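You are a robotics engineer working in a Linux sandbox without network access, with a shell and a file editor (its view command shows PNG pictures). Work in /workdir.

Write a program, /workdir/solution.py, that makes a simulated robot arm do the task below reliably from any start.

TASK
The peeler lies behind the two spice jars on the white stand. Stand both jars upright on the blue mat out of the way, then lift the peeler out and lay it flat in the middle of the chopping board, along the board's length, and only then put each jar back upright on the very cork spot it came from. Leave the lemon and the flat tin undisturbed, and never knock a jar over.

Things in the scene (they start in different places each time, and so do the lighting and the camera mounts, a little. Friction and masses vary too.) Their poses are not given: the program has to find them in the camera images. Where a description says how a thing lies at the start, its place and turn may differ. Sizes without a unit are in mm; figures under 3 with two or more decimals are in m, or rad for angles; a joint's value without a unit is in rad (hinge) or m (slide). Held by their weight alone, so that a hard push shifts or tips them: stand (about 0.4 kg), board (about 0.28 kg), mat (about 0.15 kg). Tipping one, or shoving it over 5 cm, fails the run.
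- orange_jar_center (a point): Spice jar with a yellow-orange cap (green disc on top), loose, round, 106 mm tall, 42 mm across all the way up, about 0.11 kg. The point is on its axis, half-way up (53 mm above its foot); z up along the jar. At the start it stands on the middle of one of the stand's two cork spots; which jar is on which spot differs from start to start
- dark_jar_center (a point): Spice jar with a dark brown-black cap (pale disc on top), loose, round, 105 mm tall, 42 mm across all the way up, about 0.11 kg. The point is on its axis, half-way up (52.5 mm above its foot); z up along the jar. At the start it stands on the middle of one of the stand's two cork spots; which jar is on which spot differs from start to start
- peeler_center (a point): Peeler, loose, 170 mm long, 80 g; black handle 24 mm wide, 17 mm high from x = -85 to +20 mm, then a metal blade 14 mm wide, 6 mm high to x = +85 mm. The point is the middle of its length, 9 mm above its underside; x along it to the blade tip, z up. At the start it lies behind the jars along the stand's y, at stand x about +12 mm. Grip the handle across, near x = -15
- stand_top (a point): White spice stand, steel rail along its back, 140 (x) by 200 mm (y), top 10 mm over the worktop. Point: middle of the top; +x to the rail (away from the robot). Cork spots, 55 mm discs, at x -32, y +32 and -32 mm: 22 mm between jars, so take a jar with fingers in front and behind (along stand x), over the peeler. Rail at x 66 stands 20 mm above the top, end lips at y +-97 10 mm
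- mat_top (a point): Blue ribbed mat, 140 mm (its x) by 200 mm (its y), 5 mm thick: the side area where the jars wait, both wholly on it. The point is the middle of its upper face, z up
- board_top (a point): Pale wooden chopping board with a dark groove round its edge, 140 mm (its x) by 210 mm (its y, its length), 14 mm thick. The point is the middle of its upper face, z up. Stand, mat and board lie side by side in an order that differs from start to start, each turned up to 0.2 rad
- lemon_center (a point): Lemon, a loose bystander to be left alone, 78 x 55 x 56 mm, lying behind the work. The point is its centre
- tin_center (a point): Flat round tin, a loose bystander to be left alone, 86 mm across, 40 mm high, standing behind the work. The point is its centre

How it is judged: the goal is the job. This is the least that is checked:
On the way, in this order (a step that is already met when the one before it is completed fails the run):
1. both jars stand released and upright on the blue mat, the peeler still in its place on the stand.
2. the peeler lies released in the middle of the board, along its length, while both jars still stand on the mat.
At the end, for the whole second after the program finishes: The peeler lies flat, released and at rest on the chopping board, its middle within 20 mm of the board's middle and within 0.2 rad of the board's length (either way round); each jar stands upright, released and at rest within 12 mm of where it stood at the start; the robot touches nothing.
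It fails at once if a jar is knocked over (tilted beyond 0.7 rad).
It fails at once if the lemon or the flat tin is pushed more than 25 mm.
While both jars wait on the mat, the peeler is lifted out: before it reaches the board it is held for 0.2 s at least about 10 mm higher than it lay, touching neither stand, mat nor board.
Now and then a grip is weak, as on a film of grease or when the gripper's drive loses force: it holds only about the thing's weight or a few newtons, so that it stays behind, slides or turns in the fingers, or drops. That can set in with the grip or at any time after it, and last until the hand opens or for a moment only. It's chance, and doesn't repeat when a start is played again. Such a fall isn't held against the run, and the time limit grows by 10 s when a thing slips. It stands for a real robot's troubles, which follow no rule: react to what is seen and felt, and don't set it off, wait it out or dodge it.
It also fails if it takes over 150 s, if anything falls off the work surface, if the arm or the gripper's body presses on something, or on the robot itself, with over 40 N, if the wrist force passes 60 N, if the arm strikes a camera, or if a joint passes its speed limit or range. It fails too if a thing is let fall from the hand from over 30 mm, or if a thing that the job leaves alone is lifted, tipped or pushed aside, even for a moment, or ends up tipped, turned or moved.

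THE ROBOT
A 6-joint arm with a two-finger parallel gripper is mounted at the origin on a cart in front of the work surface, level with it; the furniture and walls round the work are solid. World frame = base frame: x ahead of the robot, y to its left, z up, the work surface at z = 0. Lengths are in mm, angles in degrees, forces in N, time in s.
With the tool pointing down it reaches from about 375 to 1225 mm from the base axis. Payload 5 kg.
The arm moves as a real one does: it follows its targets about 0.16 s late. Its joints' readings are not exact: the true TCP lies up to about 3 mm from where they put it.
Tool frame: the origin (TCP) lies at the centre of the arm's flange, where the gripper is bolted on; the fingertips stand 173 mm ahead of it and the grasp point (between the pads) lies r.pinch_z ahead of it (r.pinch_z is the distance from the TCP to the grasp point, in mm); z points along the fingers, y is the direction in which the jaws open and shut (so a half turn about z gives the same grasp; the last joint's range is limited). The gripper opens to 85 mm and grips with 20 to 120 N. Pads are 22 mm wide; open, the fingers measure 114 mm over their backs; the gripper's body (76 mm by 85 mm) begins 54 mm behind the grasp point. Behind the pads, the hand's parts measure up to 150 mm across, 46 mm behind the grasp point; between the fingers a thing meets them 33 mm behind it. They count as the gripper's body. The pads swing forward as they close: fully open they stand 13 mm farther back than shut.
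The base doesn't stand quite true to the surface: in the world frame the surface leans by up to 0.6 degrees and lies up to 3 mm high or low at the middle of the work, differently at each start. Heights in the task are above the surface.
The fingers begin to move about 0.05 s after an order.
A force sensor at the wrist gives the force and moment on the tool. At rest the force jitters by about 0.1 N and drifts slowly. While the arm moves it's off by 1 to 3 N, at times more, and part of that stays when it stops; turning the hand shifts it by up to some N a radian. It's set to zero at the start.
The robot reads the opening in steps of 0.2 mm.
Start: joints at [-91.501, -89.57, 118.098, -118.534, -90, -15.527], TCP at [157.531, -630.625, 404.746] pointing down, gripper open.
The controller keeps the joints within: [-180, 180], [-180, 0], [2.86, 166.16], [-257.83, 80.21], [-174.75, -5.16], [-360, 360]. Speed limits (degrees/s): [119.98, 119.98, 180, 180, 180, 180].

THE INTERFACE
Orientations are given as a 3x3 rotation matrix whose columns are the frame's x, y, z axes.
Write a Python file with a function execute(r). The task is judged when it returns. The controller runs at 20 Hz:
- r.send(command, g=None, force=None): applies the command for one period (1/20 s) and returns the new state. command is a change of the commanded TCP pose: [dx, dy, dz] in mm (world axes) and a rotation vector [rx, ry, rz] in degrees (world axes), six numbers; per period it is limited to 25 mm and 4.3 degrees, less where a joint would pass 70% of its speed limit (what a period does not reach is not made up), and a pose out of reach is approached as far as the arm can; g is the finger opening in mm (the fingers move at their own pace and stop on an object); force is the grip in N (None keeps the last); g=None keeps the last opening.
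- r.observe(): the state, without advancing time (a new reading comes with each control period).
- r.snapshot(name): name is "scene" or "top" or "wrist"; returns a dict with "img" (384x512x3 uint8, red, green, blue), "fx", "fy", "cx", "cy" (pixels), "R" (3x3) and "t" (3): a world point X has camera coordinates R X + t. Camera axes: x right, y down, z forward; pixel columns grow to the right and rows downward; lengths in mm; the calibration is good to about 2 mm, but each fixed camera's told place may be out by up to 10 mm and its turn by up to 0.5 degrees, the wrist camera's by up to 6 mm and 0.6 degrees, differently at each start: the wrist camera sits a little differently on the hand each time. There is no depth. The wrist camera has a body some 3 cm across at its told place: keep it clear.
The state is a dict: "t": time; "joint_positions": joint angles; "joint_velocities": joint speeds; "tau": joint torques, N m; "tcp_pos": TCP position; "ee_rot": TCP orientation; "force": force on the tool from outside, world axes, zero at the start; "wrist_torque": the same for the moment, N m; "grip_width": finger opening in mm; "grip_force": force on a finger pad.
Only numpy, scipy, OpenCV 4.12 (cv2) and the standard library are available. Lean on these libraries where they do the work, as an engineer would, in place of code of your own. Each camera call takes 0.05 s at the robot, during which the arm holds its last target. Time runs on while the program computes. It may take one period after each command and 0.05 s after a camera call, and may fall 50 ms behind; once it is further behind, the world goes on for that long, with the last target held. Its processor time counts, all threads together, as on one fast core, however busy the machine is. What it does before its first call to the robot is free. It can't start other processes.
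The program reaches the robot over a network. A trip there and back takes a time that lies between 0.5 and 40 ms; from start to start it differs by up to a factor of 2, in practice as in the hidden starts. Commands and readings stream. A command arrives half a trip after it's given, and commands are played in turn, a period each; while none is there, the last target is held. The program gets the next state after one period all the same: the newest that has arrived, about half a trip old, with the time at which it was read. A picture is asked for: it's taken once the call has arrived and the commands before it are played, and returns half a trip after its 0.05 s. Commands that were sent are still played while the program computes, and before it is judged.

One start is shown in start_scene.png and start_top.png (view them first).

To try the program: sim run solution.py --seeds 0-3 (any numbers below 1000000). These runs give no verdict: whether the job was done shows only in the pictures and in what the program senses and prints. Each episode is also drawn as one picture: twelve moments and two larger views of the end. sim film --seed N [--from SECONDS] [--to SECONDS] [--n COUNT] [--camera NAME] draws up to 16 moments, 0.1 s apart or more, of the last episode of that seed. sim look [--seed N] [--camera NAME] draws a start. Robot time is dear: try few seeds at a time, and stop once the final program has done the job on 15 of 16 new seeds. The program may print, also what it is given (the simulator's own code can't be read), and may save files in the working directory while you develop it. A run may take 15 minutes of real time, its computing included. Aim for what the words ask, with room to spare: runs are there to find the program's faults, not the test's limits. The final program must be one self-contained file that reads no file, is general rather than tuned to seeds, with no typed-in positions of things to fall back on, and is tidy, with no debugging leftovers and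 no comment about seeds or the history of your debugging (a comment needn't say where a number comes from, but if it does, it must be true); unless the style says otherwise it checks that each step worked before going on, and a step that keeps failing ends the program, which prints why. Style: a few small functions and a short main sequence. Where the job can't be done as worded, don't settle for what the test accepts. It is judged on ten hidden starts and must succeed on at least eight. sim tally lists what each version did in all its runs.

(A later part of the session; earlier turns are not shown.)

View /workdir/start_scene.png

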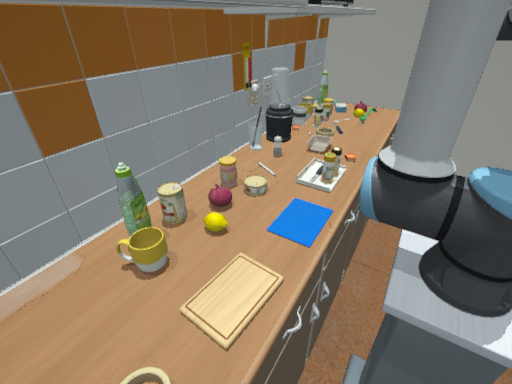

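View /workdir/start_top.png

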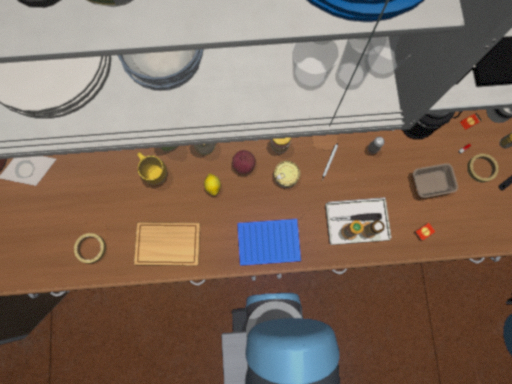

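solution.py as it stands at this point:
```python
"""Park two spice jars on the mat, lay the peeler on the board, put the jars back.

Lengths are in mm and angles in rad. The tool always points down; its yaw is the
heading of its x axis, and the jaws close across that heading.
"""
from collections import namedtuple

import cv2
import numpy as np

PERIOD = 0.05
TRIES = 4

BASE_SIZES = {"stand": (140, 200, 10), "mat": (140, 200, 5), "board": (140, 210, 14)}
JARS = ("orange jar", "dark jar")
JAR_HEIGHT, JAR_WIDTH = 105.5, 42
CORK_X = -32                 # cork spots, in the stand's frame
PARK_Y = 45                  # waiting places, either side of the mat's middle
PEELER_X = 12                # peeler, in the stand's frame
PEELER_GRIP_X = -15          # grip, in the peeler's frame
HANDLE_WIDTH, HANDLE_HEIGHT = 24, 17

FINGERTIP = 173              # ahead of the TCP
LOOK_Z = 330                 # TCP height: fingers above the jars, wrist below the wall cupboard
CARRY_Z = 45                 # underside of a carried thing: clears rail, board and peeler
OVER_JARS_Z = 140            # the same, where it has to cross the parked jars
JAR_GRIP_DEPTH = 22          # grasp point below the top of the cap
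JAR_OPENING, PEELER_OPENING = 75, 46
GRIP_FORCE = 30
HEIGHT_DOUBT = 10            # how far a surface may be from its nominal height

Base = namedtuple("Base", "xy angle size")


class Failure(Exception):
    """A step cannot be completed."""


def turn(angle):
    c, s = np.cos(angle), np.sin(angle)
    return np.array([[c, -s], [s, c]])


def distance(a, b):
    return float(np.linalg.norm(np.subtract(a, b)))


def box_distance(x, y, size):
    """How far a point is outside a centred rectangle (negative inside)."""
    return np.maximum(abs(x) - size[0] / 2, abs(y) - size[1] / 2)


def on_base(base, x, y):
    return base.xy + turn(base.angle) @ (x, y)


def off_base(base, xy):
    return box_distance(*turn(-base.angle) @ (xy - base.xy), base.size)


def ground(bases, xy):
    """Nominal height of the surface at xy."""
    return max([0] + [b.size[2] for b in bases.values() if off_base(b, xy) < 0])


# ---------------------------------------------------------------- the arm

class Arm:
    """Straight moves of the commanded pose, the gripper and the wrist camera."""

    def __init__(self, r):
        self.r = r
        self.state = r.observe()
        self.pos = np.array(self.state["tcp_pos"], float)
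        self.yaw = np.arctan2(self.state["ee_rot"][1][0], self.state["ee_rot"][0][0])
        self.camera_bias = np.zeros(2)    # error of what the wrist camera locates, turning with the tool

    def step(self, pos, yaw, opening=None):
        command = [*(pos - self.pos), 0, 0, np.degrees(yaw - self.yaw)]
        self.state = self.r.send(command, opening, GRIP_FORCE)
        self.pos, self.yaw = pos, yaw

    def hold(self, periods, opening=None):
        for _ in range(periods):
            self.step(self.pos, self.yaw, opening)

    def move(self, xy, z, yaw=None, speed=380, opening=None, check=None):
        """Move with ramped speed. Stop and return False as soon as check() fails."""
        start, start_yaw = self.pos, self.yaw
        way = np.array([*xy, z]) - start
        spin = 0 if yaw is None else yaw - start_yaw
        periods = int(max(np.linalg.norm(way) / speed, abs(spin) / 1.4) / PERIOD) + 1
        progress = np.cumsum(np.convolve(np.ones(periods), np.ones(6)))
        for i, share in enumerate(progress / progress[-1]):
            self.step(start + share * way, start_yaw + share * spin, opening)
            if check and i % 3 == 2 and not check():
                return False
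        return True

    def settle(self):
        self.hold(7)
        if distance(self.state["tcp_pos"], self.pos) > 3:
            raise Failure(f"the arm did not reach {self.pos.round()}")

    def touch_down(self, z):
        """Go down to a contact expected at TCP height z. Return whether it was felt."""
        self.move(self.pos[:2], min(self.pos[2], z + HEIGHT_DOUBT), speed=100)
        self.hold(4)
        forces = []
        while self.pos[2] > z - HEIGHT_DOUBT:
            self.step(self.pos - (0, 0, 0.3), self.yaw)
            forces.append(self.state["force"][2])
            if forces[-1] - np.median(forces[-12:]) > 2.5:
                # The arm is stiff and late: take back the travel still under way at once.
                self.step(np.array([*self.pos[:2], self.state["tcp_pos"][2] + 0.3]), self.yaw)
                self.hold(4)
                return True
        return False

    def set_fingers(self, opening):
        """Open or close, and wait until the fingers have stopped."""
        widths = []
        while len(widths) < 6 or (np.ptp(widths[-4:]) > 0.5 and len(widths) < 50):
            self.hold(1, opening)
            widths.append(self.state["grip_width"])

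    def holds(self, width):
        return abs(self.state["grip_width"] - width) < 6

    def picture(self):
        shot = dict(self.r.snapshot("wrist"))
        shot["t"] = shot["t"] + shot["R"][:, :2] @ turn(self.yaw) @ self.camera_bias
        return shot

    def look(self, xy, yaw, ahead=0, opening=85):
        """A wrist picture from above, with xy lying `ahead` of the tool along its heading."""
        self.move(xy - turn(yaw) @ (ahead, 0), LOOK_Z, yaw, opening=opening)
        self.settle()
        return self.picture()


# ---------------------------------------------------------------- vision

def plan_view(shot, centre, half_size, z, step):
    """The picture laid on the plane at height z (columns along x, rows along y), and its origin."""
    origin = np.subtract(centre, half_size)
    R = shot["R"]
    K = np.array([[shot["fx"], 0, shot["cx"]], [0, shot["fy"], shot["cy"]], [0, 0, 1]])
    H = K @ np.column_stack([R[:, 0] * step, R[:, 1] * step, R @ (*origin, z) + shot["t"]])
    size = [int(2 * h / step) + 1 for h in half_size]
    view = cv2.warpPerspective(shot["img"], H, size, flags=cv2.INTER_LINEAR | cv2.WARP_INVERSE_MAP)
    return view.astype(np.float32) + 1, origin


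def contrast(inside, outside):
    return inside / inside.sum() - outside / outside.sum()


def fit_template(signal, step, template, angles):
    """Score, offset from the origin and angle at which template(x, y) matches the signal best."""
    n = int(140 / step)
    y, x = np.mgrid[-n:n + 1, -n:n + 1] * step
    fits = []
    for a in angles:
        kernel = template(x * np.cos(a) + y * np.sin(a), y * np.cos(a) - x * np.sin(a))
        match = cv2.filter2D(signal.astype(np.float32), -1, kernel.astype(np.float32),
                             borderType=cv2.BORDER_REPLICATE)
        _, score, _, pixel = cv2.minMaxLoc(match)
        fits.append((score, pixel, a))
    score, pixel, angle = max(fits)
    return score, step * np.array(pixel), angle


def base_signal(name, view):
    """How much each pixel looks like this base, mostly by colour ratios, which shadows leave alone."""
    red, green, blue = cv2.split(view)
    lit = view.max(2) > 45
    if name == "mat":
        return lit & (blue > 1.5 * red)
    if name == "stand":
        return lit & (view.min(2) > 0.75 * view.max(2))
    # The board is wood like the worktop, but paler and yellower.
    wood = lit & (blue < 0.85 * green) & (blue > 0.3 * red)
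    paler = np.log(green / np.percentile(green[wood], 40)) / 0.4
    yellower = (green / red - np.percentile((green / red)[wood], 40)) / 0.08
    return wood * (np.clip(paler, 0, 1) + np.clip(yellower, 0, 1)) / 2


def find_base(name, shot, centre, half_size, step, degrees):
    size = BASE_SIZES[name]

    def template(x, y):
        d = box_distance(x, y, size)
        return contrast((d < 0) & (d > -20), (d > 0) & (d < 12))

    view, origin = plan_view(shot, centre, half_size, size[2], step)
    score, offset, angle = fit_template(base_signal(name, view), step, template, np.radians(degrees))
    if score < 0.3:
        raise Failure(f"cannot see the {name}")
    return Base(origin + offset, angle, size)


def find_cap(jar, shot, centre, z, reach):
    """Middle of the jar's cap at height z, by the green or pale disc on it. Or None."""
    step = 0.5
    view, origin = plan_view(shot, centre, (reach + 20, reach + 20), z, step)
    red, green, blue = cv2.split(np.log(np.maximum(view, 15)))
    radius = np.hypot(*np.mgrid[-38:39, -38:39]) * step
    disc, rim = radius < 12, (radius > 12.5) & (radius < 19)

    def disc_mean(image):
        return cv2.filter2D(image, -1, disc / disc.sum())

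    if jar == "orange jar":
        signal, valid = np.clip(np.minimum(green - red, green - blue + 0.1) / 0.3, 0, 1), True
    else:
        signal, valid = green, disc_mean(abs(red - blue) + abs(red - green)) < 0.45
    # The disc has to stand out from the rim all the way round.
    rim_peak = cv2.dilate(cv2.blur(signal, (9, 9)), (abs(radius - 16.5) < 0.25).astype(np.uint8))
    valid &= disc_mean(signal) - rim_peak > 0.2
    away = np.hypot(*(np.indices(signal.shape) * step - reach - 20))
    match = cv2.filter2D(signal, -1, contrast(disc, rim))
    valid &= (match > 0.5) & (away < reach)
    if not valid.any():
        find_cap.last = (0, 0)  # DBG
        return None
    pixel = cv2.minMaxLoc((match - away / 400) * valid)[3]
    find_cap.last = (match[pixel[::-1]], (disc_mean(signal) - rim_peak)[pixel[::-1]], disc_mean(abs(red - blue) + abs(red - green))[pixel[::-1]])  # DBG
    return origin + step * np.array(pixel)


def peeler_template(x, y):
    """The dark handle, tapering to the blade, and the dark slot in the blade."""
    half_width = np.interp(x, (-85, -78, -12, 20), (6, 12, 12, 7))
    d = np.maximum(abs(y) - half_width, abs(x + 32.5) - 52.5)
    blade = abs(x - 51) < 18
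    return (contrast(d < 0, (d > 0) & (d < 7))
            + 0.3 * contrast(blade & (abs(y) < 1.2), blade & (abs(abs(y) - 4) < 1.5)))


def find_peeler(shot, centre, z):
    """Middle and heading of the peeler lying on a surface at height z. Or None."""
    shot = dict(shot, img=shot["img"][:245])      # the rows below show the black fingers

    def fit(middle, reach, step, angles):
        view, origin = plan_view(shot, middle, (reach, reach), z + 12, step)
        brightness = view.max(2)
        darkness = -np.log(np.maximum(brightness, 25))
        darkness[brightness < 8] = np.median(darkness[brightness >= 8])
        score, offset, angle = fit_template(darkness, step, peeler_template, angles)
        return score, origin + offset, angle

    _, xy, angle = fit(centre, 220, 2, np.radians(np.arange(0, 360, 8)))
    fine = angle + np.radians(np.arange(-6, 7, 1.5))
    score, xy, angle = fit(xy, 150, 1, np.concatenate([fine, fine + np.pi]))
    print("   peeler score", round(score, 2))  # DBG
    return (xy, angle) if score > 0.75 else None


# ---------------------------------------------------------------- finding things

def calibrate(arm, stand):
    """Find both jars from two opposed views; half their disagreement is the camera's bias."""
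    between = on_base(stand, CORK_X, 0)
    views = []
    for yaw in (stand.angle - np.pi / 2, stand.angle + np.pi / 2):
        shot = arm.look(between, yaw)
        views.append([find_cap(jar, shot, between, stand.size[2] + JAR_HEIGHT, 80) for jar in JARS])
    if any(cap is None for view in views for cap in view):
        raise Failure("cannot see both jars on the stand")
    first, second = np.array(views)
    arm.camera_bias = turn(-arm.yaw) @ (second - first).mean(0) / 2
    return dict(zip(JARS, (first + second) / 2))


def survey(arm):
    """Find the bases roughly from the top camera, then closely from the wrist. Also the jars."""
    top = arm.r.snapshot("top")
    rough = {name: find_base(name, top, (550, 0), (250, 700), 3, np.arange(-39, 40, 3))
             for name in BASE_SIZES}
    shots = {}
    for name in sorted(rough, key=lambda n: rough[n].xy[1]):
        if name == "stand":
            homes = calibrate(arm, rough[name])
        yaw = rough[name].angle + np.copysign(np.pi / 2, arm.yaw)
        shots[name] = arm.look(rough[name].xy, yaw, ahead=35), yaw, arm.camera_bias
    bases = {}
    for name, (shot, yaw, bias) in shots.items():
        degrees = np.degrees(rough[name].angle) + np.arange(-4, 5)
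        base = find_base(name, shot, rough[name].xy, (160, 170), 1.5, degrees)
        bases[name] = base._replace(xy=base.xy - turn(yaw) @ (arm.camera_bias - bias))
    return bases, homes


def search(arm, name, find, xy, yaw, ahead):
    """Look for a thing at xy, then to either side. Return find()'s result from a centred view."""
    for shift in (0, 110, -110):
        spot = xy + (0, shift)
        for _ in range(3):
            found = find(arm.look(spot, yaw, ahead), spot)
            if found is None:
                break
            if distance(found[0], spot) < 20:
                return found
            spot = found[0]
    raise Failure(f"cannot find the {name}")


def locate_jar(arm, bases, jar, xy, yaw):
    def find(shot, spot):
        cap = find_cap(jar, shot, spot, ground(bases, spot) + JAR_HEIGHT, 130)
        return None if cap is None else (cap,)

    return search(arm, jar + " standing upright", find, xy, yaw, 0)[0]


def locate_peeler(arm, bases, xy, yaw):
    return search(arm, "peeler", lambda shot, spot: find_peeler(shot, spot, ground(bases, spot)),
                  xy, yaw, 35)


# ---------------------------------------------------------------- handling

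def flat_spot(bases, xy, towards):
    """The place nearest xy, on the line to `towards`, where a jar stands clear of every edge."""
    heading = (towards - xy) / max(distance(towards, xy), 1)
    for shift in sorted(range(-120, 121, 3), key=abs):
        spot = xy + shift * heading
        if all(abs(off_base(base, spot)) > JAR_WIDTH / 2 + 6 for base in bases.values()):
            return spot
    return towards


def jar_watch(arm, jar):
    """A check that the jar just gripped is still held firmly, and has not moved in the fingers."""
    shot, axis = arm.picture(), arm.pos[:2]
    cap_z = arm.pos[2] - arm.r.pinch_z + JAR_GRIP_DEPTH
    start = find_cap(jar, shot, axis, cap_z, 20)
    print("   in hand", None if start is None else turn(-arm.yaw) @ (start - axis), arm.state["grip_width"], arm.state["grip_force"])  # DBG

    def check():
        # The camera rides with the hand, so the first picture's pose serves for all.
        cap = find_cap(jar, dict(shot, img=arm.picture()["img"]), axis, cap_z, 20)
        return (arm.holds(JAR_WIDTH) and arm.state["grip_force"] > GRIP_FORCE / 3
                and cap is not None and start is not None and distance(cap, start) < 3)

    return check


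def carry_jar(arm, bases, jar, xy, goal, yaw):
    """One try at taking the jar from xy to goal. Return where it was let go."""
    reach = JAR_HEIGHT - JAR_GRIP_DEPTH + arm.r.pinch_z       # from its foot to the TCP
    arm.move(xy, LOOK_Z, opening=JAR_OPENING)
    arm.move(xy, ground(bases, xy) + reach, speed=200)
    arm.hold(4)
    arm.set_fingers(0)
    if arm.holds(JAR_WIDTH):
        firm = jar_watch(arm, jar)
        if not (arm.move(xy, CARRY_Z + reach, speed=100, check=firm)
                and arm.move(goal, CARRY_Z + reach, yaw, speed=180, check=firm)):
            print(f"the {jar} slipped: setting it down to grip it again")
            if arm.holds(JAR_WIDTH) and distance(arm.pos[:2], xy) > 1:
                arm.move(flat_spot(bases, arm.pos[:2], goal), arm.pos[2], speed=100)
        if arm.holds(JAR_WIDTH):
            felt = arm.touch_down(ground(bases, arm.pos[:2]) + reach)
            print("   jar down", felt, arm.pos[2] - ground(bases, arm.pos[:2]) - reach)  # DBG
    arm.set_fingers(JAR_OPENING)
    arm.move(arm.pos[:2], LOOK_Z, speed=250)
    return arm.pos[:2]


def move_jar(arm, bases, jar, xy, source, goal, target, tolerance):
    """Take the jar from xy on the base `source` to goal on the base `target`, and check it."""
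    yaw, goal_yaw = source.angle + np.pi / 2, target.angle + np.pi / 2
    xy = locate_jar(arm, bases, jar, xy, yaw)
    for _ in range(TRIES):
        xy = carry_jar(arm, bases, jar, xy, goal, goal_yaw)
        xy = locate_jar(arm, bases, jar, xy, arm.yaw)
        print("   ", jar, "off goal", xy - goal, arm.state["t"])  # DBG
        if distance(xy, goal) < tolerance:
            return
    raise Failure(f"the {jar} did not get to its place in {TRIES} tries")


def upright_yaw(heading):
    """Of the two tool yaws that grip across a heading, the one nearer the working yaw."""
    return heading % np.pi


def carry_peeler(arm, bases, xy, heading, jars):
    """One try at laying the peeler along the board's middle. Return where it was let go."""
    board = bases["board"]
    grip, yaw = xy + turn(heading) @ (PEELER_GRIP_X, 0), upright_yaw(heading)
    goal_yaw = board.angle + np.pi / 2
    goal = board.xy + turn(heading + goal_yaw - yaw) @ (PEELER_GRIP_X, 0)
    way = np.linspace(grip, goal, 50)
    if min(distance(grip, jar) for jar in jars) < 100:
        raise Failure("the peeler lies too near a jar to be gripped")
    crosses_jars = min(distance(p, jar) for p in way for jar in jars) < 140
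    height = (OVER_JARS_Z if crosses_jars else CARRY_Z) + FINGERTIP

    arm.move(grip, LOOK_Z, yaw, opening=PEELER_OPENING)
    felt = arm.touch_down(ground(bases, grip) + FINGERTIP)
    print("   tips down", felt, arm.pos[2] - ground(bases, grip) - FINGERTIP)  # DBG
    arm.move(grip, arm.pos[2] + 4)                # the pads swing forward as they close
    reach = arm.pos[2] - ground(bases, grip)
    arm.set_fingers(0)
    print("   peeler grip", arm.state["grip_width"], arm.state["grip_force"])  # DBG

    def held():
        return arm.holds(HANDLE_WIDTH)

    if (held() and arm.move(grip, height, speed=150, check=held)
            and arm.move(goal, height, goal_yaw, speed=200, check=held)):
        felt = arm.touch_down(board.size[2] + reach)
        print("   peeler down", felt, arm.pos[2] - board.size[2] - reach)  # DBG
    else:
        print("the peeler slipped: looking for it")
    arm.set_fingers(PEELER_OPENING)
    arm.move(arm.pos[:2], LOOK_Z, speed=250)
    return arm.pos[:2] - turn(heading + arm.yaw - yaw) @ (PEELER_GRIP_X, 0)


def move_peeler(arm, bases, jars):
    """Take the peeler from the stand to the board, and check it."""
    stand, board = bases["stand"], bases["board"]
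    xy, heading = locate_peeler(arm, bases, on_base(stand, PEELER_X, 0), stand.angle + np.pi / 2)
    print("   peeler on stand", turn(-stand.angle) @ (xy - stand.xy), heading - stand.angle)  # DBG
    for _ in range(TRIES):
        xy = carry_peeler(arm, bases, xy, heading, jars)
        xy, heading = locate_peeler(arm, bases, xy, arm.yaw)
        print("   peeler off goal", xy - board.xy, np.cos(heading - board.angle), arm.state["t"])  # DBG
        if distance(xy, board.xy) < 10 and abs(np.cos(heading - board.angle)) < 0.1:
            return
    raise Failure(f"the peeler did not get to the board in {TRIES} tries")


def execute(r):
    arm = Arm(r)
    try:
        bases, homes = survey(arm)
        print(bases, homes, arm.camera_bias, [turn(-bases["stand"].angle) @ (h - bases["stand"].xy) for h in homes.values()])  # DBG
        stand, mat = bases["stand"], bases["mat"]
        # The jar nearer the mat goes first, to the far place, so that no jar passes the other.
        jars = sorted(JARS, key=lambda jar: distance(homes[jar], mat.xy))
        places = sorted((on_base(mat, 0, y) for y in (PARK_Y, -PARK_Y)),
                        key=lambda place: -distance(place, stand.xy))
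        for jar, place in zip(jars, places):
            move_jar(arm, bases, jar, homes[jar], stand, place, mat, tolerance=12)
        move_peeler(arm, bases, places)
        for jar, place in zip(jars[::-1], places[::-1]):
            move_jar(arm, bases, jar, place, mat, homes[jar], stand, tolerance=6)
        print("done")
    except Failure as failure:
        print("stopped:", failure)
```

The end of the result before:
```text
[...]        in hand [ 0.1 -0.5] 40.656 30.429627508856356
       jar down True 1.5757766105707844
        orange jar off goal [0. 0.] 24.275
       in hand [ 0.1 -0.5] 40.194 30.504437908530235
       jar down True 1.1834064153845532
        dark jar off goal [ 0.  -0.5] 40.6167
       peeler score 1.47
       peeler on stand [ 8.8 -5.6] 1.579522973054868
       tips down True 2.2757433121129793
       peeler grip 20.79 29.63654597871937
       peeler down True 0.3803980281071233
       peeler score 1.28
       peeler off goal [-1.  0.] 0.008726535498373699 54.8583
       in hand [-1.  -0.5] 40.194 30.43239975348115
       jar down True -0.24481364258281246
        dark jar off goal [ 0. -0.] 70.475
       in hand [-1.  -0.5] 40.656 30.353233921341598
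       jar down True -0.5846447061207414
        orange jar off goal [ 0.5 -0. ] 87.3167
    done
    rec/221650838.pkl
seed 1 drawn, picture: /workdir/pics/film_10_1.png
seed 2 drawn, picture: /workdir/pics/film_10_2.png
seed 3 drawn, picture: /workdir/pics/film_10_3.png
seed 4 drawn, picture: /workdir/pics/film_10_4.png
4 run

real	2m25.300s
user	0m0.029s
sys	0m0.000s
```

```bash
cd /workdir; python3 - <<'E'
s=open('solution.py').read()
def rep(a,b):
    global s
    assert s.count(a)==1,a
    s=s.replace(a,b)
rep("PARK_Y = 45                  # waiting places, either side of the mat's middle",
"PARK_X, PARK_Y = -30, 45     # the jars' waiting places, in the mat's frame\nLANE_X = 60                  # where the peeler passes them, in the mat's frame")
rep("HANDLE_WIDTH, HANDLE_HEIGHT = 24, 17","HANDLE_WIDTH = 21            # as the fingers read it at the grip")
rep("CARRY_Z = 45 ","CARRY_Z = 55 ")
rep("where it has to cross the parked jars","where the hand has to pass the parked jars")
rep("GRIP_FORCE = 30","GRIP_FORCE = 22              # light, so that a thing set down hard slides in the fingers")
rep("< 0.45\n","< 0.7\n")
a=s.index("    def touch_down");b=s.index("    def set_fingers")
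s=s[:a]+'''    def approach(self, z, check=None):
        """Go down briskly to just above a contact expected at TCP height z."""
        return self.move(self.pos[:2], min(self.pos[2], z + HEIGHT_DOUBT), speed=90, check=check)

    def touch_down(self, z, check=None):
        """Creep down until contact is felt, check() fails or TCP height z is well passed."""
        self.hold(4)
        forces = []
        while self.pos[2] > z - HEIGHT_DOUBT and (check is None or check()):
            self.step(self.pos - (0, 0, 0.3), self.yaw)
            forces.append(self.state["force"][2])
            if forces[-1] - np.median(forces[-12:]) > 2.5:
                # The arm is stiff and late: take back the travel still under way at once.
                self.step(np.array([*self.pos[:2], self.state["tcp_pos"][2] + 0.3]), self.yaw)
                self.hold(4)
                return True
        return False

'''+s[b:]
rep('''    def picture(self):''','''    def holds_firmly(self, width):
        return self.holds(width) and self.state["grip_force"] > GRIP_FORCE / 3

    def let_go(self, opening):
        self.set_fingers(opening)
        self.move(self.pos[:2], LOOK_Z, speed=250)

    def picture(self):''')
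rep('''# ---------------------------------------------------------------- the arm''','''def yaw_at(bases, xy):
    """The tool yaw that has the jaws close along the x axis of the base nearest xy."""
    return min(bases.values(), key=lambda base: off_base(base, xy)).angle + np.pi / 2


# ---------------------------------------------------------------- the arm''')
a=s.index("def locate_jar")
s=s[:a]+'''def locate_jar(arm, bases, jar, xy):
    def find(shot, spot):
        cap = find_cap(jar, shot, spot, ground(bases, spot) + JAR_HEIGHT, 130)
        return None if cap is None else (cap,)

    return search(arm, jar + " standing upright", find, xy, yaw_at(bases, xy), 0)[0]


def locate_peeler(arm, bases, xy):
    def find(shot, spot):
        return find_peeler(shot, spot, ground(bases, spot))

    return search(arm, "peeler", find, xy, yaw_at(bases, xy), 35)


# ---------------------------------------------------------------- the jars

def flat_spot(bases, occupied, xy, start, goal):
    """The place nearest xy, between start and goal, clear of all edges and of the occupied base."""
    room = JAR_WIDTH / 2 + 6
    spots = [spot for spot in (xy, *np.linspace(start, goal, 200))
             if off_base(occupied, spot) > room
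             and all(abs(off_base(base, spot)) > room for base in bases.values())]
    return min([start, goal] + spots, key=lambda spot: distance(spot, xy))


def jar_watch(arm, jar):
    """A check that the jar just gripped is held firmly and has not moved in the fingers."""
    shot, axis = arm.picture(), arm.pos[:2]
    cap_z = arm.pos[2] - arm.r.pinch_z + JAR_GRIP_DEPTH
    start = find_cap(jar, shot, axis, cap_z, 15)
    print("   in hand", None if start is None else turn(-arm.yaw) @ (start - axis), arm.state["grip_width"], arm.state["grip_force"])  # DBG

    def check():
        if start is None or not arm.holds_firmly(JAR_WIDTH):
            return False
        # The camera rides with the hand, so the first picture's pose serves for all.
        cap = find_cap(jar, dict(shot, img=arm.picture()["img"]), axis, cap_z, 15)
        return cap is not None and distance(cap, start) < 3

    return check


def carry_jar(arm, bases, occupied, jar, xy, goal):
    """One try at taking the jar from xy to goal. Return where it was let go."""
    reach = JAR_HEIGHT - JAR_GRIP_DEPTH + arm.r.pinch_z       # from its foot to the TCP
    arm.move(xy, LOOK_Z, opening=JAR_OPENING)
    arm.move(xy, ground(bases, xy) + reach, speed=200)
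    arm.hold(4)
    arm.set_fingers(0)
    firm = jar_watch(arm, jar)
    if not (firm() and arm.move(xy, CARRY_Z + reach, speed=100, check=firm)
            and arm.move(goal, CARRY_Z + reach, yaw_at(bases, goal), speed=180, check=firm)
            and arm.approach(ground(bases, goal) + reach, check=firm)):
        print(f"the {jar} is not held well: setting it down to grip it again")
        print("   at", arm.pos, arm.state["t"], arm.state["grip_width"], arm.state["grip_force"])  # DBG
        arm.hold(4)
        if arm.holds(JAR_WIDTH):
            arm.move(flat_spot(bases, occupied, arm.pos[:2], xy, goal), arm.pos[2], speed=100,
                     check=lambda: arm.holds(JAR_WIDTH))
    felt = \\
    arm.touch_down(ground(bases, arm.pos[:2]) + reach, check=lambda: arm.holds(JAR_WIDTH))
    print("   jar down", felt, arm.pos[2] - ground(bases, arm.pos[:2]) - reach)  # DBG
    arm.let_go(JAR_OPENING)
    return arm.pos[:2]


def move_jar(arm, bases, occupied, jar, xy, goal):
    """Take the jar from xy to goal and see that it stands there. The peeler is on `occupied`."""
    xy = locate_jar(arm, bases, jar, xy)
    for _ in range(TRIES):
        xy = locate_jar(arm, bases, jar, carry_jar(arm, bases, occupied, jar, xy, goal))
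        print("   ", jar, "off goal", xy - goal, arm.state["t"])  # DBG
        if distance(xy, goal) < 6:
            return
    raise Failure(f"the {jar} did not get to its place in {TRIES} tries")


# ---------------------------------------------------------------- the peeler

def peeler_route(bases, start, goal):
    """Carrying height and (place, yaw) stops: high and behind the jars if the mat is on the way."""
    mat = bases["mat"]
    last = (goal, yaw_at(bases, goal))
    if min(off_base(mat, p) for p in np.linspace(start, goal, 50)) > 20:
        return CARRY_Z, [last]
    side = np.sign(goal[1] - mat.xy[1])
    lane = [on_base(mat, LANE_X, side * y) for y in (-110, 110)]
    return OVER_JARS_Z, [(p, yaw_at(bases, mat.xy)) for p in lane if side * (p[1] - start[1]) > 0] + [last]


def carry_peeler(arm, bases, jars, xy, heading, clearance):
    """One try at laying the peeler along the board's middle. Return where it was let go.

    The fingers feel their way down from `clearance` above the surface that it lies on.
    """
    board = bases["board"]
    grip, yaw = xy + turn(heading) @ (PEELER_GRIP_X, 0), heading % np.pi
    offset = turn(-yaw) @ (grip - xy)             # from its middle to the grip, turning with the tool
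    goal = board.xy + turn(yaw_at(bases, board.xy)) @ offset
    if any(box_distance(*turn(-yaw) @ (jar - grip), (80, 136)) < JAR_WIDTH / 2 for jar in jars):
        raise Failure("the peeler lies too near a jar for the hand to reach it")

    arm.move(grip, LOOK_Z, yaw, opening=PEELER_OPENING)
    arm.approach(ground(bases, grip) + clearance + FINGERTIP)
    felt = \\
    arm.touch_down(ground(bases, grip) + FINGERTIP)
    print("   tips down", felt, arm.pos[2] - ground(bases, grip) - FINGERTIP)  # DBG
    arm.move(grip, arm.pos[2] + 4)                # the pads swing forward as they close
    reach = arm.pos[2] - ground(bases, grip)
    arm.set_fingers(0)
    print("   peeler grip", arm.state["grip_width"], arm.state["grip_force"])  # DBG

    def held():
        return arm.holds(HANDLE_WIDTH)

    def firm():
        return arm.holds_firmly(HANDLE_WIDTH)

    height, stops = peeler_route(bases, grip, goal)
    if not (firm() and arm.move(grip, height + FINGERTIP, speed=150, check=firm)
            and all(arm.move(p, height + FINGERTIP, a, speed=200, check=held) for p, a in stops)):
        print("the peeler is not held well: gripping it again")
        print("   at", arm.pos, arm.state["t"], arm.state["grip_width"], arm.state["grip_force"])  # DBG
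    if held() and arm.approach(ground(bases, arm.pos[:2]) + reach + 5, check=held):
        felt = \\
        arm.touch_down(ground(bases, arm.pos[:2]) + reach, check=held)
        print("   peeler down", felt, arm.pos[2] - board.size[2] - reach)  # DBG
    arm.let_go(PEELER_OPENING)
    return arm.pos[:2] - turn(arm.yaw) @ offset


def move_peeler(arm, bases, jars):
    """Take the peeler from the stand to the board and see that it lies along its middle."""
    stand, board = bases["stand"], bases["board"]
    xy, heading = locate_peeler(arm, bases, on_base(stand, PEELER_X, 0))
    print("   peeler on stand", turn(-stand.angle) @ (xy - stand.xy), heading - stand.angle)  # DBG
    for attempt in range(TRIES):
        # After a slip it may lie beside an edge or the rail, which the fingers would meet first.
        xy = carry_peeler(arm, bases, jars, xy, heading, clearance=30 if attempt else 0)
        xy, heading = locate_peeler(arm, bases, xy)
        print("   peeler off goal", xy - board.xy, np.cos(heading - board.angle), arm.state["t"])  # DBG
        if distance(xy, board.xy) < 10 and abs(np.cos(heading - board.angle)) < 0.1:
            return
    raise Failure(f"the peeler did not get to the board in {TRIES} tries")


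def execute(r):
    arm = Arm(r)
    try:
        bases, homes = survey(arm)
        print({k: (b.xy, round(b.angle, 2)) for k, b in bases.items()}, arm.camera_bias)  # DBG
        stand, mat, board = bases["stand"], bases["mat"], bases["board"]
        # The jar nearer the mat goes first, to the far place, so that no jar passes the other.
        jars = sorted(JARS, key=lambda jar: distance(homes[jar], mat.xy))
        places = sorted((on_base(mat, PARK_X, y) for y in (PARK_Y, -PARK_Y)),
                        key=lambda place: -distance(place, stand.xy))
        for jar, place in zip(jars, places):
            move_jar(arm, bases, stand, jar, homes[jar], place)
        move_peeler(arm, bases, places)
        for jar, place in zip(jars[::-1], places[::-1]):
            move_jar(arm, bases, board, jar, place, homes[jar])
        print("done")
    except Failure as failure:
        print("stopped:", failure)
'''
open('solution.py','w').write(s)
w=open('wrap.txt').read()
w=w.replace("o=s.r.send(c,g,f);","""if g is not None:
            if g==0 and s.g!=0: s.n+=1;s.k=0
            s.g=g
        s.k+=1;gg=s.g
        if s.g==0 and s.n in FAULTS:
            k0,dur,wd=FAULTS[s.n]
            if k0<=s.k<k0+dur:
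                gg=wd
                if s.k==k0: print('FAULT',s.n,FAULTS[s.n],s.r.observe()['t'],s.r.observe()['tcp_pos'])
        o=s.r.send(c,gg,f);""").replace("s.shots=[]","s.shots=[];s.n=0;s.k=0;s.g=85").replace("_execute=execute","_execute=execute\nFAULTS={}")
open('wrap.txt','w').write(w)
E
python3 - <<'E'
import pickle,numpy as np
np.set_printoptions(precision=3,suppress=True,linewidth=200)
L,S=pickle.load(open('/workdir/rec/221654493.pkl','rb'))
k=[i for i,l in enumerate(L) if l[2]==0]
for i in range(k[0]-1,k[0]+60):
    o=L[i][0];p=L[i-1][0];print(i-k[0],round(o['t'],2),L[i][2],o['tcp_pos'].round(1),round(np.linalg.norm(o['tcp_pos']-p['tcp_pos'])/(o['t']-p['t']+1e-9)),o['force'].round(1),o['wrist_torque'],o['grip_width'],round(o['grip_force'],1))
E
```

```text
-1 11.47 None [411.  189.2 250. ] 32 [-0.3 -0.2 -0.2] [ 0.012  0.004 -0.006] 75.075 0.0
0 11.53 0 [411.  189.2 249.2] 17 [-0.1 -0.1 -0.5] [ 0.001  0.006 -0.001] 75.075 0.0
1 11.57 0 [411.  189.2 248.7] 10 [-0.1 -0.1 -0.2] [0.005 0.007 0.003] 74.382 0.0
2 11.62 0 [411.  189.2 248.5] 5 [ 0.1  0.2 -0.3] [ 0.001 -0.     0.001] 68.145 0.0
3 11.68 0 [411.  189.2 248.3] 3 [-0.4 -0.1  0. ] [0.002 0.01  0.   ] 60.984 0.0
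4 11.72 0 [411.  189.2 248.3] 1 [-0.1 -0.1  0.2] [0.001 0.003 0.001] 53.592 0.0
5 11.78 0 [411.  189.2 248.2] 1 [-0.1  0.1  0.2] [ 0.013  0.011 -0.005] 45.969 0.0
6 11.82 0 [411.1 189.2 248.3] 3 [0.9 0.1 3.3] [ 0.052 -0.128 -0.001] 40.656 30.2
7 11.88 0 [411.2 189.2 248.4] 1 [-0.4  0.   3.4] [ 0.016  0.118 -0.006] 40.656 30.3
8 11.93 0 [411.2 189.2 248.4] 0 [-0.5 -0.1  3.5] [ 0.011  0.159 -0.001] 40.656 30.3
9 11.97 0 [411.2 189.2 248.4] 0 [-0.5 -0.   3.6] [ 0.012  0.171 -0.001] 40.656 30.3
10 12.12 None [411.2 189.2 248.4] 0 [-0.6  0.   3.6] [ 0.005  0.185 -0.006] 40.656 30.4
11 12.17 None [411.2 189.2 248.4] 0 [-0.3  0.2  2.5] [0.025 0.07  0.002] 40.656 30.3
12 12.22 None [411.1 189.2 248.5] 2 [ 0.1 -0.2 -1.4] [0.009 0.018 0.003] 40.656 30.4
13 12.36 None [411.  189.2 250.7] 16 [-0.   0.2 -0.9] [ 0.01  0.   -0.  ] 40.656 30.4
14 12.41 None [411.  189.2 251.6] 17 [-0.2  0.2 -1.3] [ 0.008 -0.008 -0.001] 40.656 30.4
15 12.46 None [411.  189.2 252.6] 21 [ 0.1 -0.3 -1.8] [0.008 0.007 0.003] 40.656 30.4
16 12.6 None [411.  189.2 259.3] 47 [-0.5 -0.4 -1.1] [ 0.011  0.003 -0.003] 40.656 30.4
17 12.65 None [411.1 189.2 261.2] 38 [-0.1 -0.2 -1. ] [ 0.006 -0.005 -0.006] 40.656 30.4
18 12.7 None [411.  189.2 263.2] 39 [-0.1 -0.5 -1.4] [ 0.008  0.015 -0.003] 40.656 30.4
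19 12.85 None [411.1 189.2 271.9] 58 [-0.2  0.7 -0.1] [ 0.011 -0.    -0.004] 40.656 30.4
20 12.9 None [411.1 189.2 273.8] 37 [-0.2  0.3 -1.3] [ 0.012 -0.01  -0.   ] 40.656 30.4
21 12.95 None [411.  189.2 275.3] 31 [ 0.1 -0.3 -1.4] [ 0.008  0.017 -0.006] 40.656 30.4
22 13.1 None [411.  189.2 280.5] 34 [ 0.1  0.1 -0.8] [ 0.009  0.004 -0.009] 40.656 30.4
23 13.15 None [411.  189.2 281.4] 18 [ 0.1 -0.1 -1. ] [ 0.017  0.006 -0.001] 40.656 30.4
24 13.2 None [411.  189.1 282. ] 13 [-0.2  0.1 -1.3] [ 0.039  0.01  -0.001] 40.656 30.4
25 13.25 None [411.  188.8 282.5] 12 [-0.4  0.9 -0.9] [ 0.086  0.012 -0.003] 40.656 30.4
26 13.39 None [411.3 183.9 283. ] 35 [ 0.2 -0.3 -1.5] [-0.06  -0.001  0.   ] 40.656 30.4
27 13.44 None [411.4 182.2 283.1] 32 [-0.3  0.7 -1.4] [0.093 0.014 0.004] 40.656 30.4
28 13.49 None [411.5 180.  283.1] 46 [-0.2  1.4 -1.3] [ 0.177  0.02  -0.   ] 40.656 30.4
29 13.63 None [412.4 166.4 283.1] 96 [ 0.1 -1.4 -1. ] [-0.166 -0.011 -0.002] 40.656 30.4
30 13.68 None [412.6 162.7 283.1] 74 [ 0.1  0.4 -1.3] [0.069 0.018 0.009] 40.656 30.4
31 13.73 None [412.8 158.6 283.1] 83 [-0.3  1.1 -1.4] [ 0.173  0.015 -0.004] 40.656 30.4
32 13.88 None [413.9 141.  283.1] 124 [-0.3 -1.2 -1.7] [-0.207 -0.01  -0.003] 40.656 30.4
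33 13.93 None [414.2 136.8 283.1] 86 [-0.   0.8 -0.9] [0.047 0.003 0.006] 40.656 30.4
34 13.97 None [414.4 132.3 283.1] 89 [-0.3  1.4 -0.9] [0.159 0.019 0.004] 40.656 30.4
35 14.12 None [415.5 113.7 283.1] 124 [ 0.4 -1.2 -1.3] [-0.204 -0.013  0.001] 40.656 30.4
36 14.18 None [415.7 109.7 283.1] 80 [ 0.2  0.4 -1. ] [ 0.058  0.013 -0.001] 40.656 30.4
37 14.22 None [415.9 105.4 283.1] 85 [-0.7  1.1 -1.4] [0.166 0.019 0.006] 40.656 30.4
38 14.38 None [417.1  87.  283.1] 123 [ 0.6 -1.7 -1.6] [-0.207 -0.007  0.001] 40.656 30.4
39 14.43 None [417.3  83.1 283.1] 80 [ 0.2  0.1 -1.2] [0.052 0.007 0.009] 40.656 30.4
40 14.47 None [417.5  78.8 283.1] 85 [-0.5  0.9 -1.1] [0.17  0.023 0.005] 40.656 30.4
41 14.62 None [418.6  61.3 283.1] 124 [-0.3 -0.9 -0.9] [-0.209 -0.02   0.006] 40.656 30.4
42 14.67 None [418.8  57.  283.2] 86 [ 0.2  1.  -0.6] [0.046 0.008 0.002] 40.656 30.4
43 14.72 None [419.   52.5 283.1] 89 [ 0.1  1.5 -1.2] [0.165 0.022 0.002] 40.656 30.4
44 14.86 None [420.1  34.7 283.1] 126 [-0.  -1.  -1.3] [-0.212 -0.017  0.001] 40.656 30.4
45 14.91 None [420.4  30.4 283.2] 87 [-0.7  0.5 -1.1] [0.043 0.002 0.007] 40.656 30.4
46 14.96 None [420.6  26.  283.1] 89 [-1.1  0.6 -1. ] [0.164 0.017 0.005] 40.656 30.4
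47 15.1 None [421.7   8.1 283.1] 126 [-1.2 -0.5 -0.9] [-0.208 -0.015  0.004] 40.656 30.4
48 15.15 None [421.9   3.8 283.2] 87 [-0.1  0.7 -0.8] [ 0.044 -0.009 -0.001] 40.656 30.4
49 15.2 None [422.1  -0.6 283.1] 89 [ 0.1  2.1 -1.5] [ 0.163  0.021 -0.002] 40.656 30.4
50 15.35 None [423.3 -19.3 283.2] 125 [-0.4 -1.  -0.6] [-0.215 -0.019  0.   ] 40.656 30.4
51 15.4 None [423.5 -23.3 283.2] 80 [-0.1  0.3 -0.7] [ 0.044 -0.009  0.008] 40.656 30.4
52 15.45 None [423.7 -27.5 283.1] 84 [-0.4  1.1 -0.6] [0.175 0.014 0.009] 40.656 30.4
53 15.6 None [424.8 -45.9 283.2] 123 [-0.4 -1.6 -0.8] [-0.211 -0.018  0.003] 40.656 30.4
54 15.65 None [425.  -49.9 283.2] 80 [ 0.2  0.6 -1. ] [ 0.056 -0.01   0.003] 40.656 30.4
55 15.7 None [425.2 -54.1 283.1] 84 [-0.2  1.4 -0.6] [ 0.169  0.018 -0.006] 40.656 30.4
56 15.84 None [426.3 -71.7 283.2] 124 [-0.2 -1.2 -0.6] [-0.206 -0.021 -0.003] 40.656 30.4
57 15.89 None [426.6 -76.  283.2] 87 [ 0.3  0.6 -0.7] [ 0.032 -0.015  0.004] 40.656 30.4
58 15.94 None [426.8 -80.4 283.1] 88 [ 0.7  1.7 -0.9] [ 0.161  0.021 -0.003] 40.656 30.4
59 16.08 None [427.9 -98.3 283.2] 126 [-0.2 -0.9 -1. ] [-0.218 -0.027 -0.001] 40.656 30.4
```

```bash
cd /workdir; (cat solution.py wrap.txt; echo "FAULTS={1:(42,1,44),3:(50,7,47),5:(36,6,32),7:(0,25,41.6)}") > dev.py; sim run dev.py --seeds 5
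```

```text
seed 5: ran (58.95 s, 1.57 s of it while the program computed)
  peaks (forces smoothed over 0.04 s; joint_speed as a share of its limit): {'wrist_N': 14.3, 'joint_speed': 0.44}
  printed:
    {'stand': (array([ 438.5, -192. ]), np.float64(-0.07)), 'mat': (array([465.5,  58.5]), np.float64(-0.1)), 'board': (array([461., 378.]), np.float64(-0.19))} [ 4.5 -1.4]
       in hand [ 2.5 -0.3] 40.194 23.532837593884324
    FAULT 1 (42, 1, 44) 15.9417 [420.  -55.8 293.1]
    the dark jar is not held well: setting it down to grip it again
       at [424.4 -20.1 293.2] 16.0417 41.58 0.0
       jar down True 28.686732182055522
        dark jar off goal [ -15.3 -118.5] 22.4917
       in hand [1.5 0.2] 40.194 23.69273631455144
       jar down True 1.5143315291267356
        dark jar off goal [-0.5 -0.5] 32.15
       in hand [0.5 0. ] 40.656 22.402096891310066
    FAULT 3 (50, 7, 47) 38.95 [423.2 -46.8 293.2]
    the orange jar is not held well: setting it down to grip it again
       at [428.2  -5.  293.2] 39.1 46.662 0.0
       jar down False 50.00000000000003
        orange jar off goal [ -21.2 -116.8] 43.4667
       in hand None 0.0 0.0
    the orange jar is not held well: setting it down to grip it again
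       at [ 409.7 -100.   248.2] 45.5667 0.0 0.0
       jar down False 0.0
        orange jar off goal [ -22.2 -116.8] 48.1083
       in hand None 0.0 0.0
    the orange jar is not held well: setting it down to grip it again
       at [ 408.7 -100.   248.2] 50.2083 0.0 0.0
       jar down False 0.0
        orange jar off goal [ -22.2 -116.8] 52.75
       in hand None 0.0 0.0
    the orange jar is not held well: setting it down to grip it again
       at [ 408.7 -100.   248.2] 54.8583 0.0 0.0
       jar down False 0.0
        orange jar off goal [ -22.2 -116.8] 57.4
    stopped: the orange jar did not get to its place in 4 tries
    rec/221854062.pkl
seed 5 drawn, picture: /workdir/pics/film_11_5.png
1 run
```

```bash
cd /workdir; cat > show.py <<'E'
import sys,pickle,cv2,numpy as np
L,S=pickle.load(open(sys.argv[1],'rb'));a,b=float(sys.argv[2]),float(sys.argv[3])
I=[]
for n,s,c in S:
    if a<=s['t']<=b:
        i=cv2.imdecode(c['img'],1)[:,:,::-1].copy();cv2.putText(i,'%.2f'%s['t'],(5,20),0,.7,(0,255,255),2);I.append(i)
I=I[:12]
while len(I)%3:I.append(I[0]*0)
cv2.imwrite('m.png',np.vstack([np.hstack(I[k:k+3]) for k in range(0,len(I),3)]))
E
python3 show.py rec/221854062.pkl 38.5 48.5; sim film --seed 5 --from 38.8 --to 41.8 --n 16 --camera wrist
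```

View /workdir/m.png

```text
picture: /workdir/pics/part_0_5.png
```

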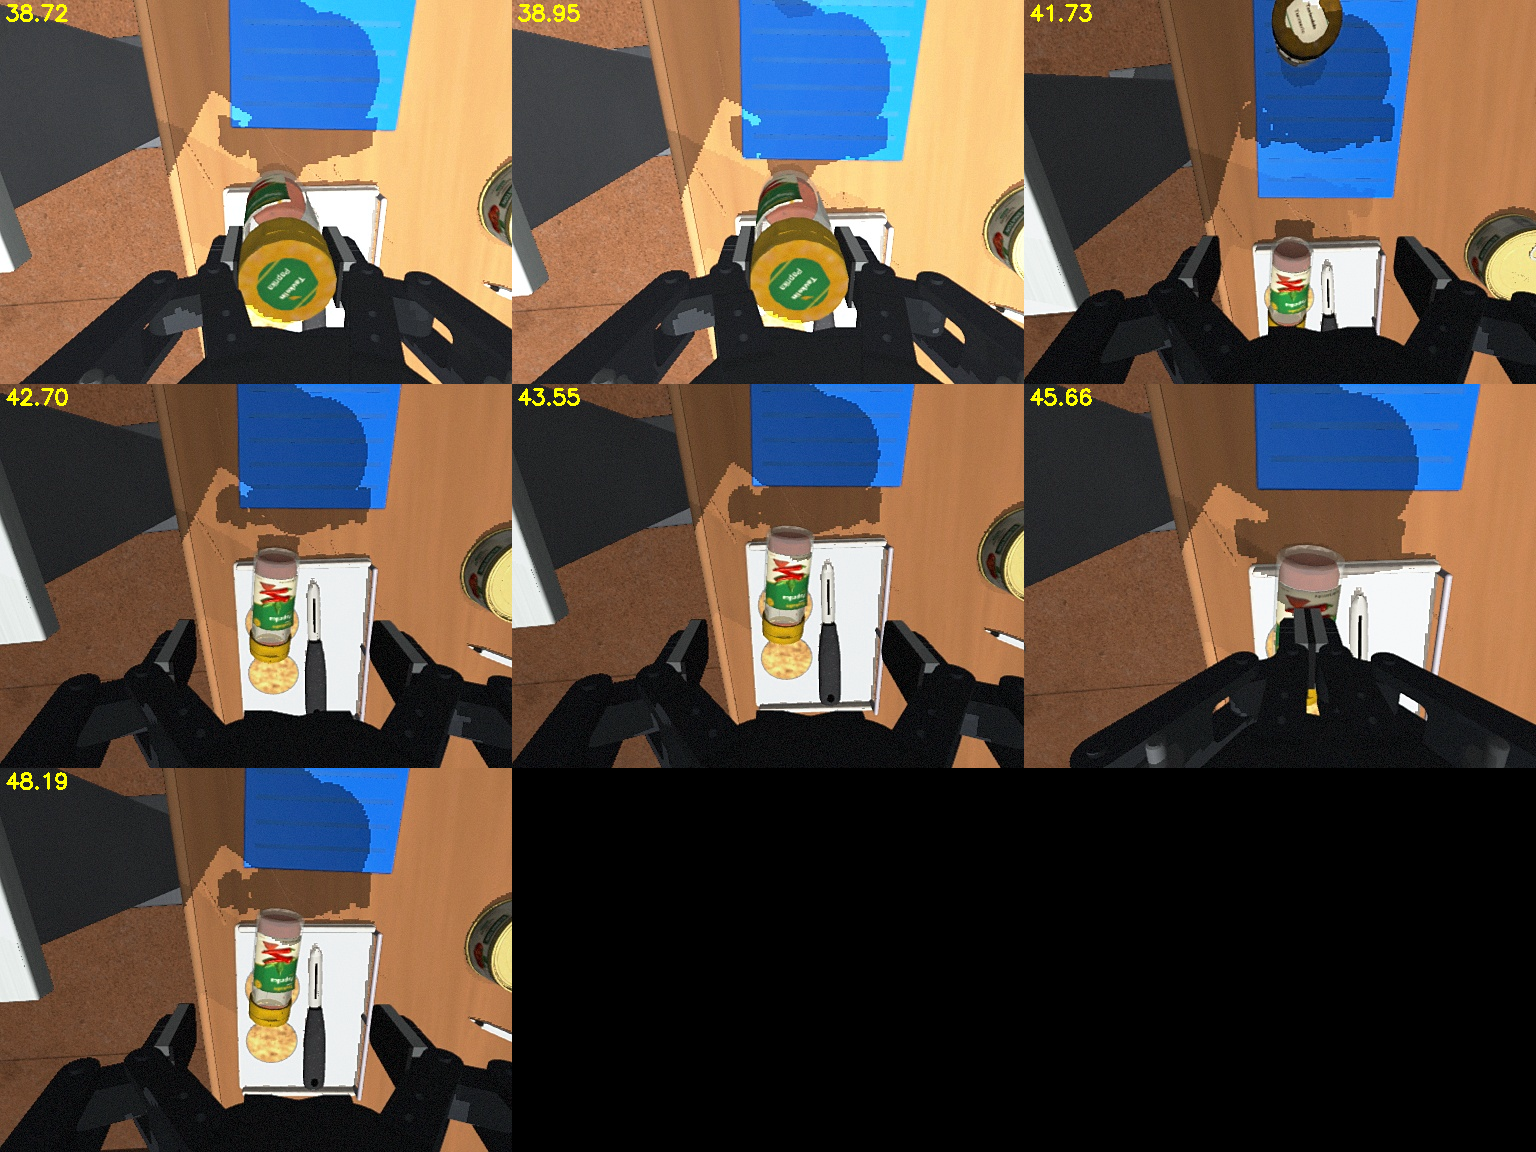

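View /workdir/pics/part_0_5.png

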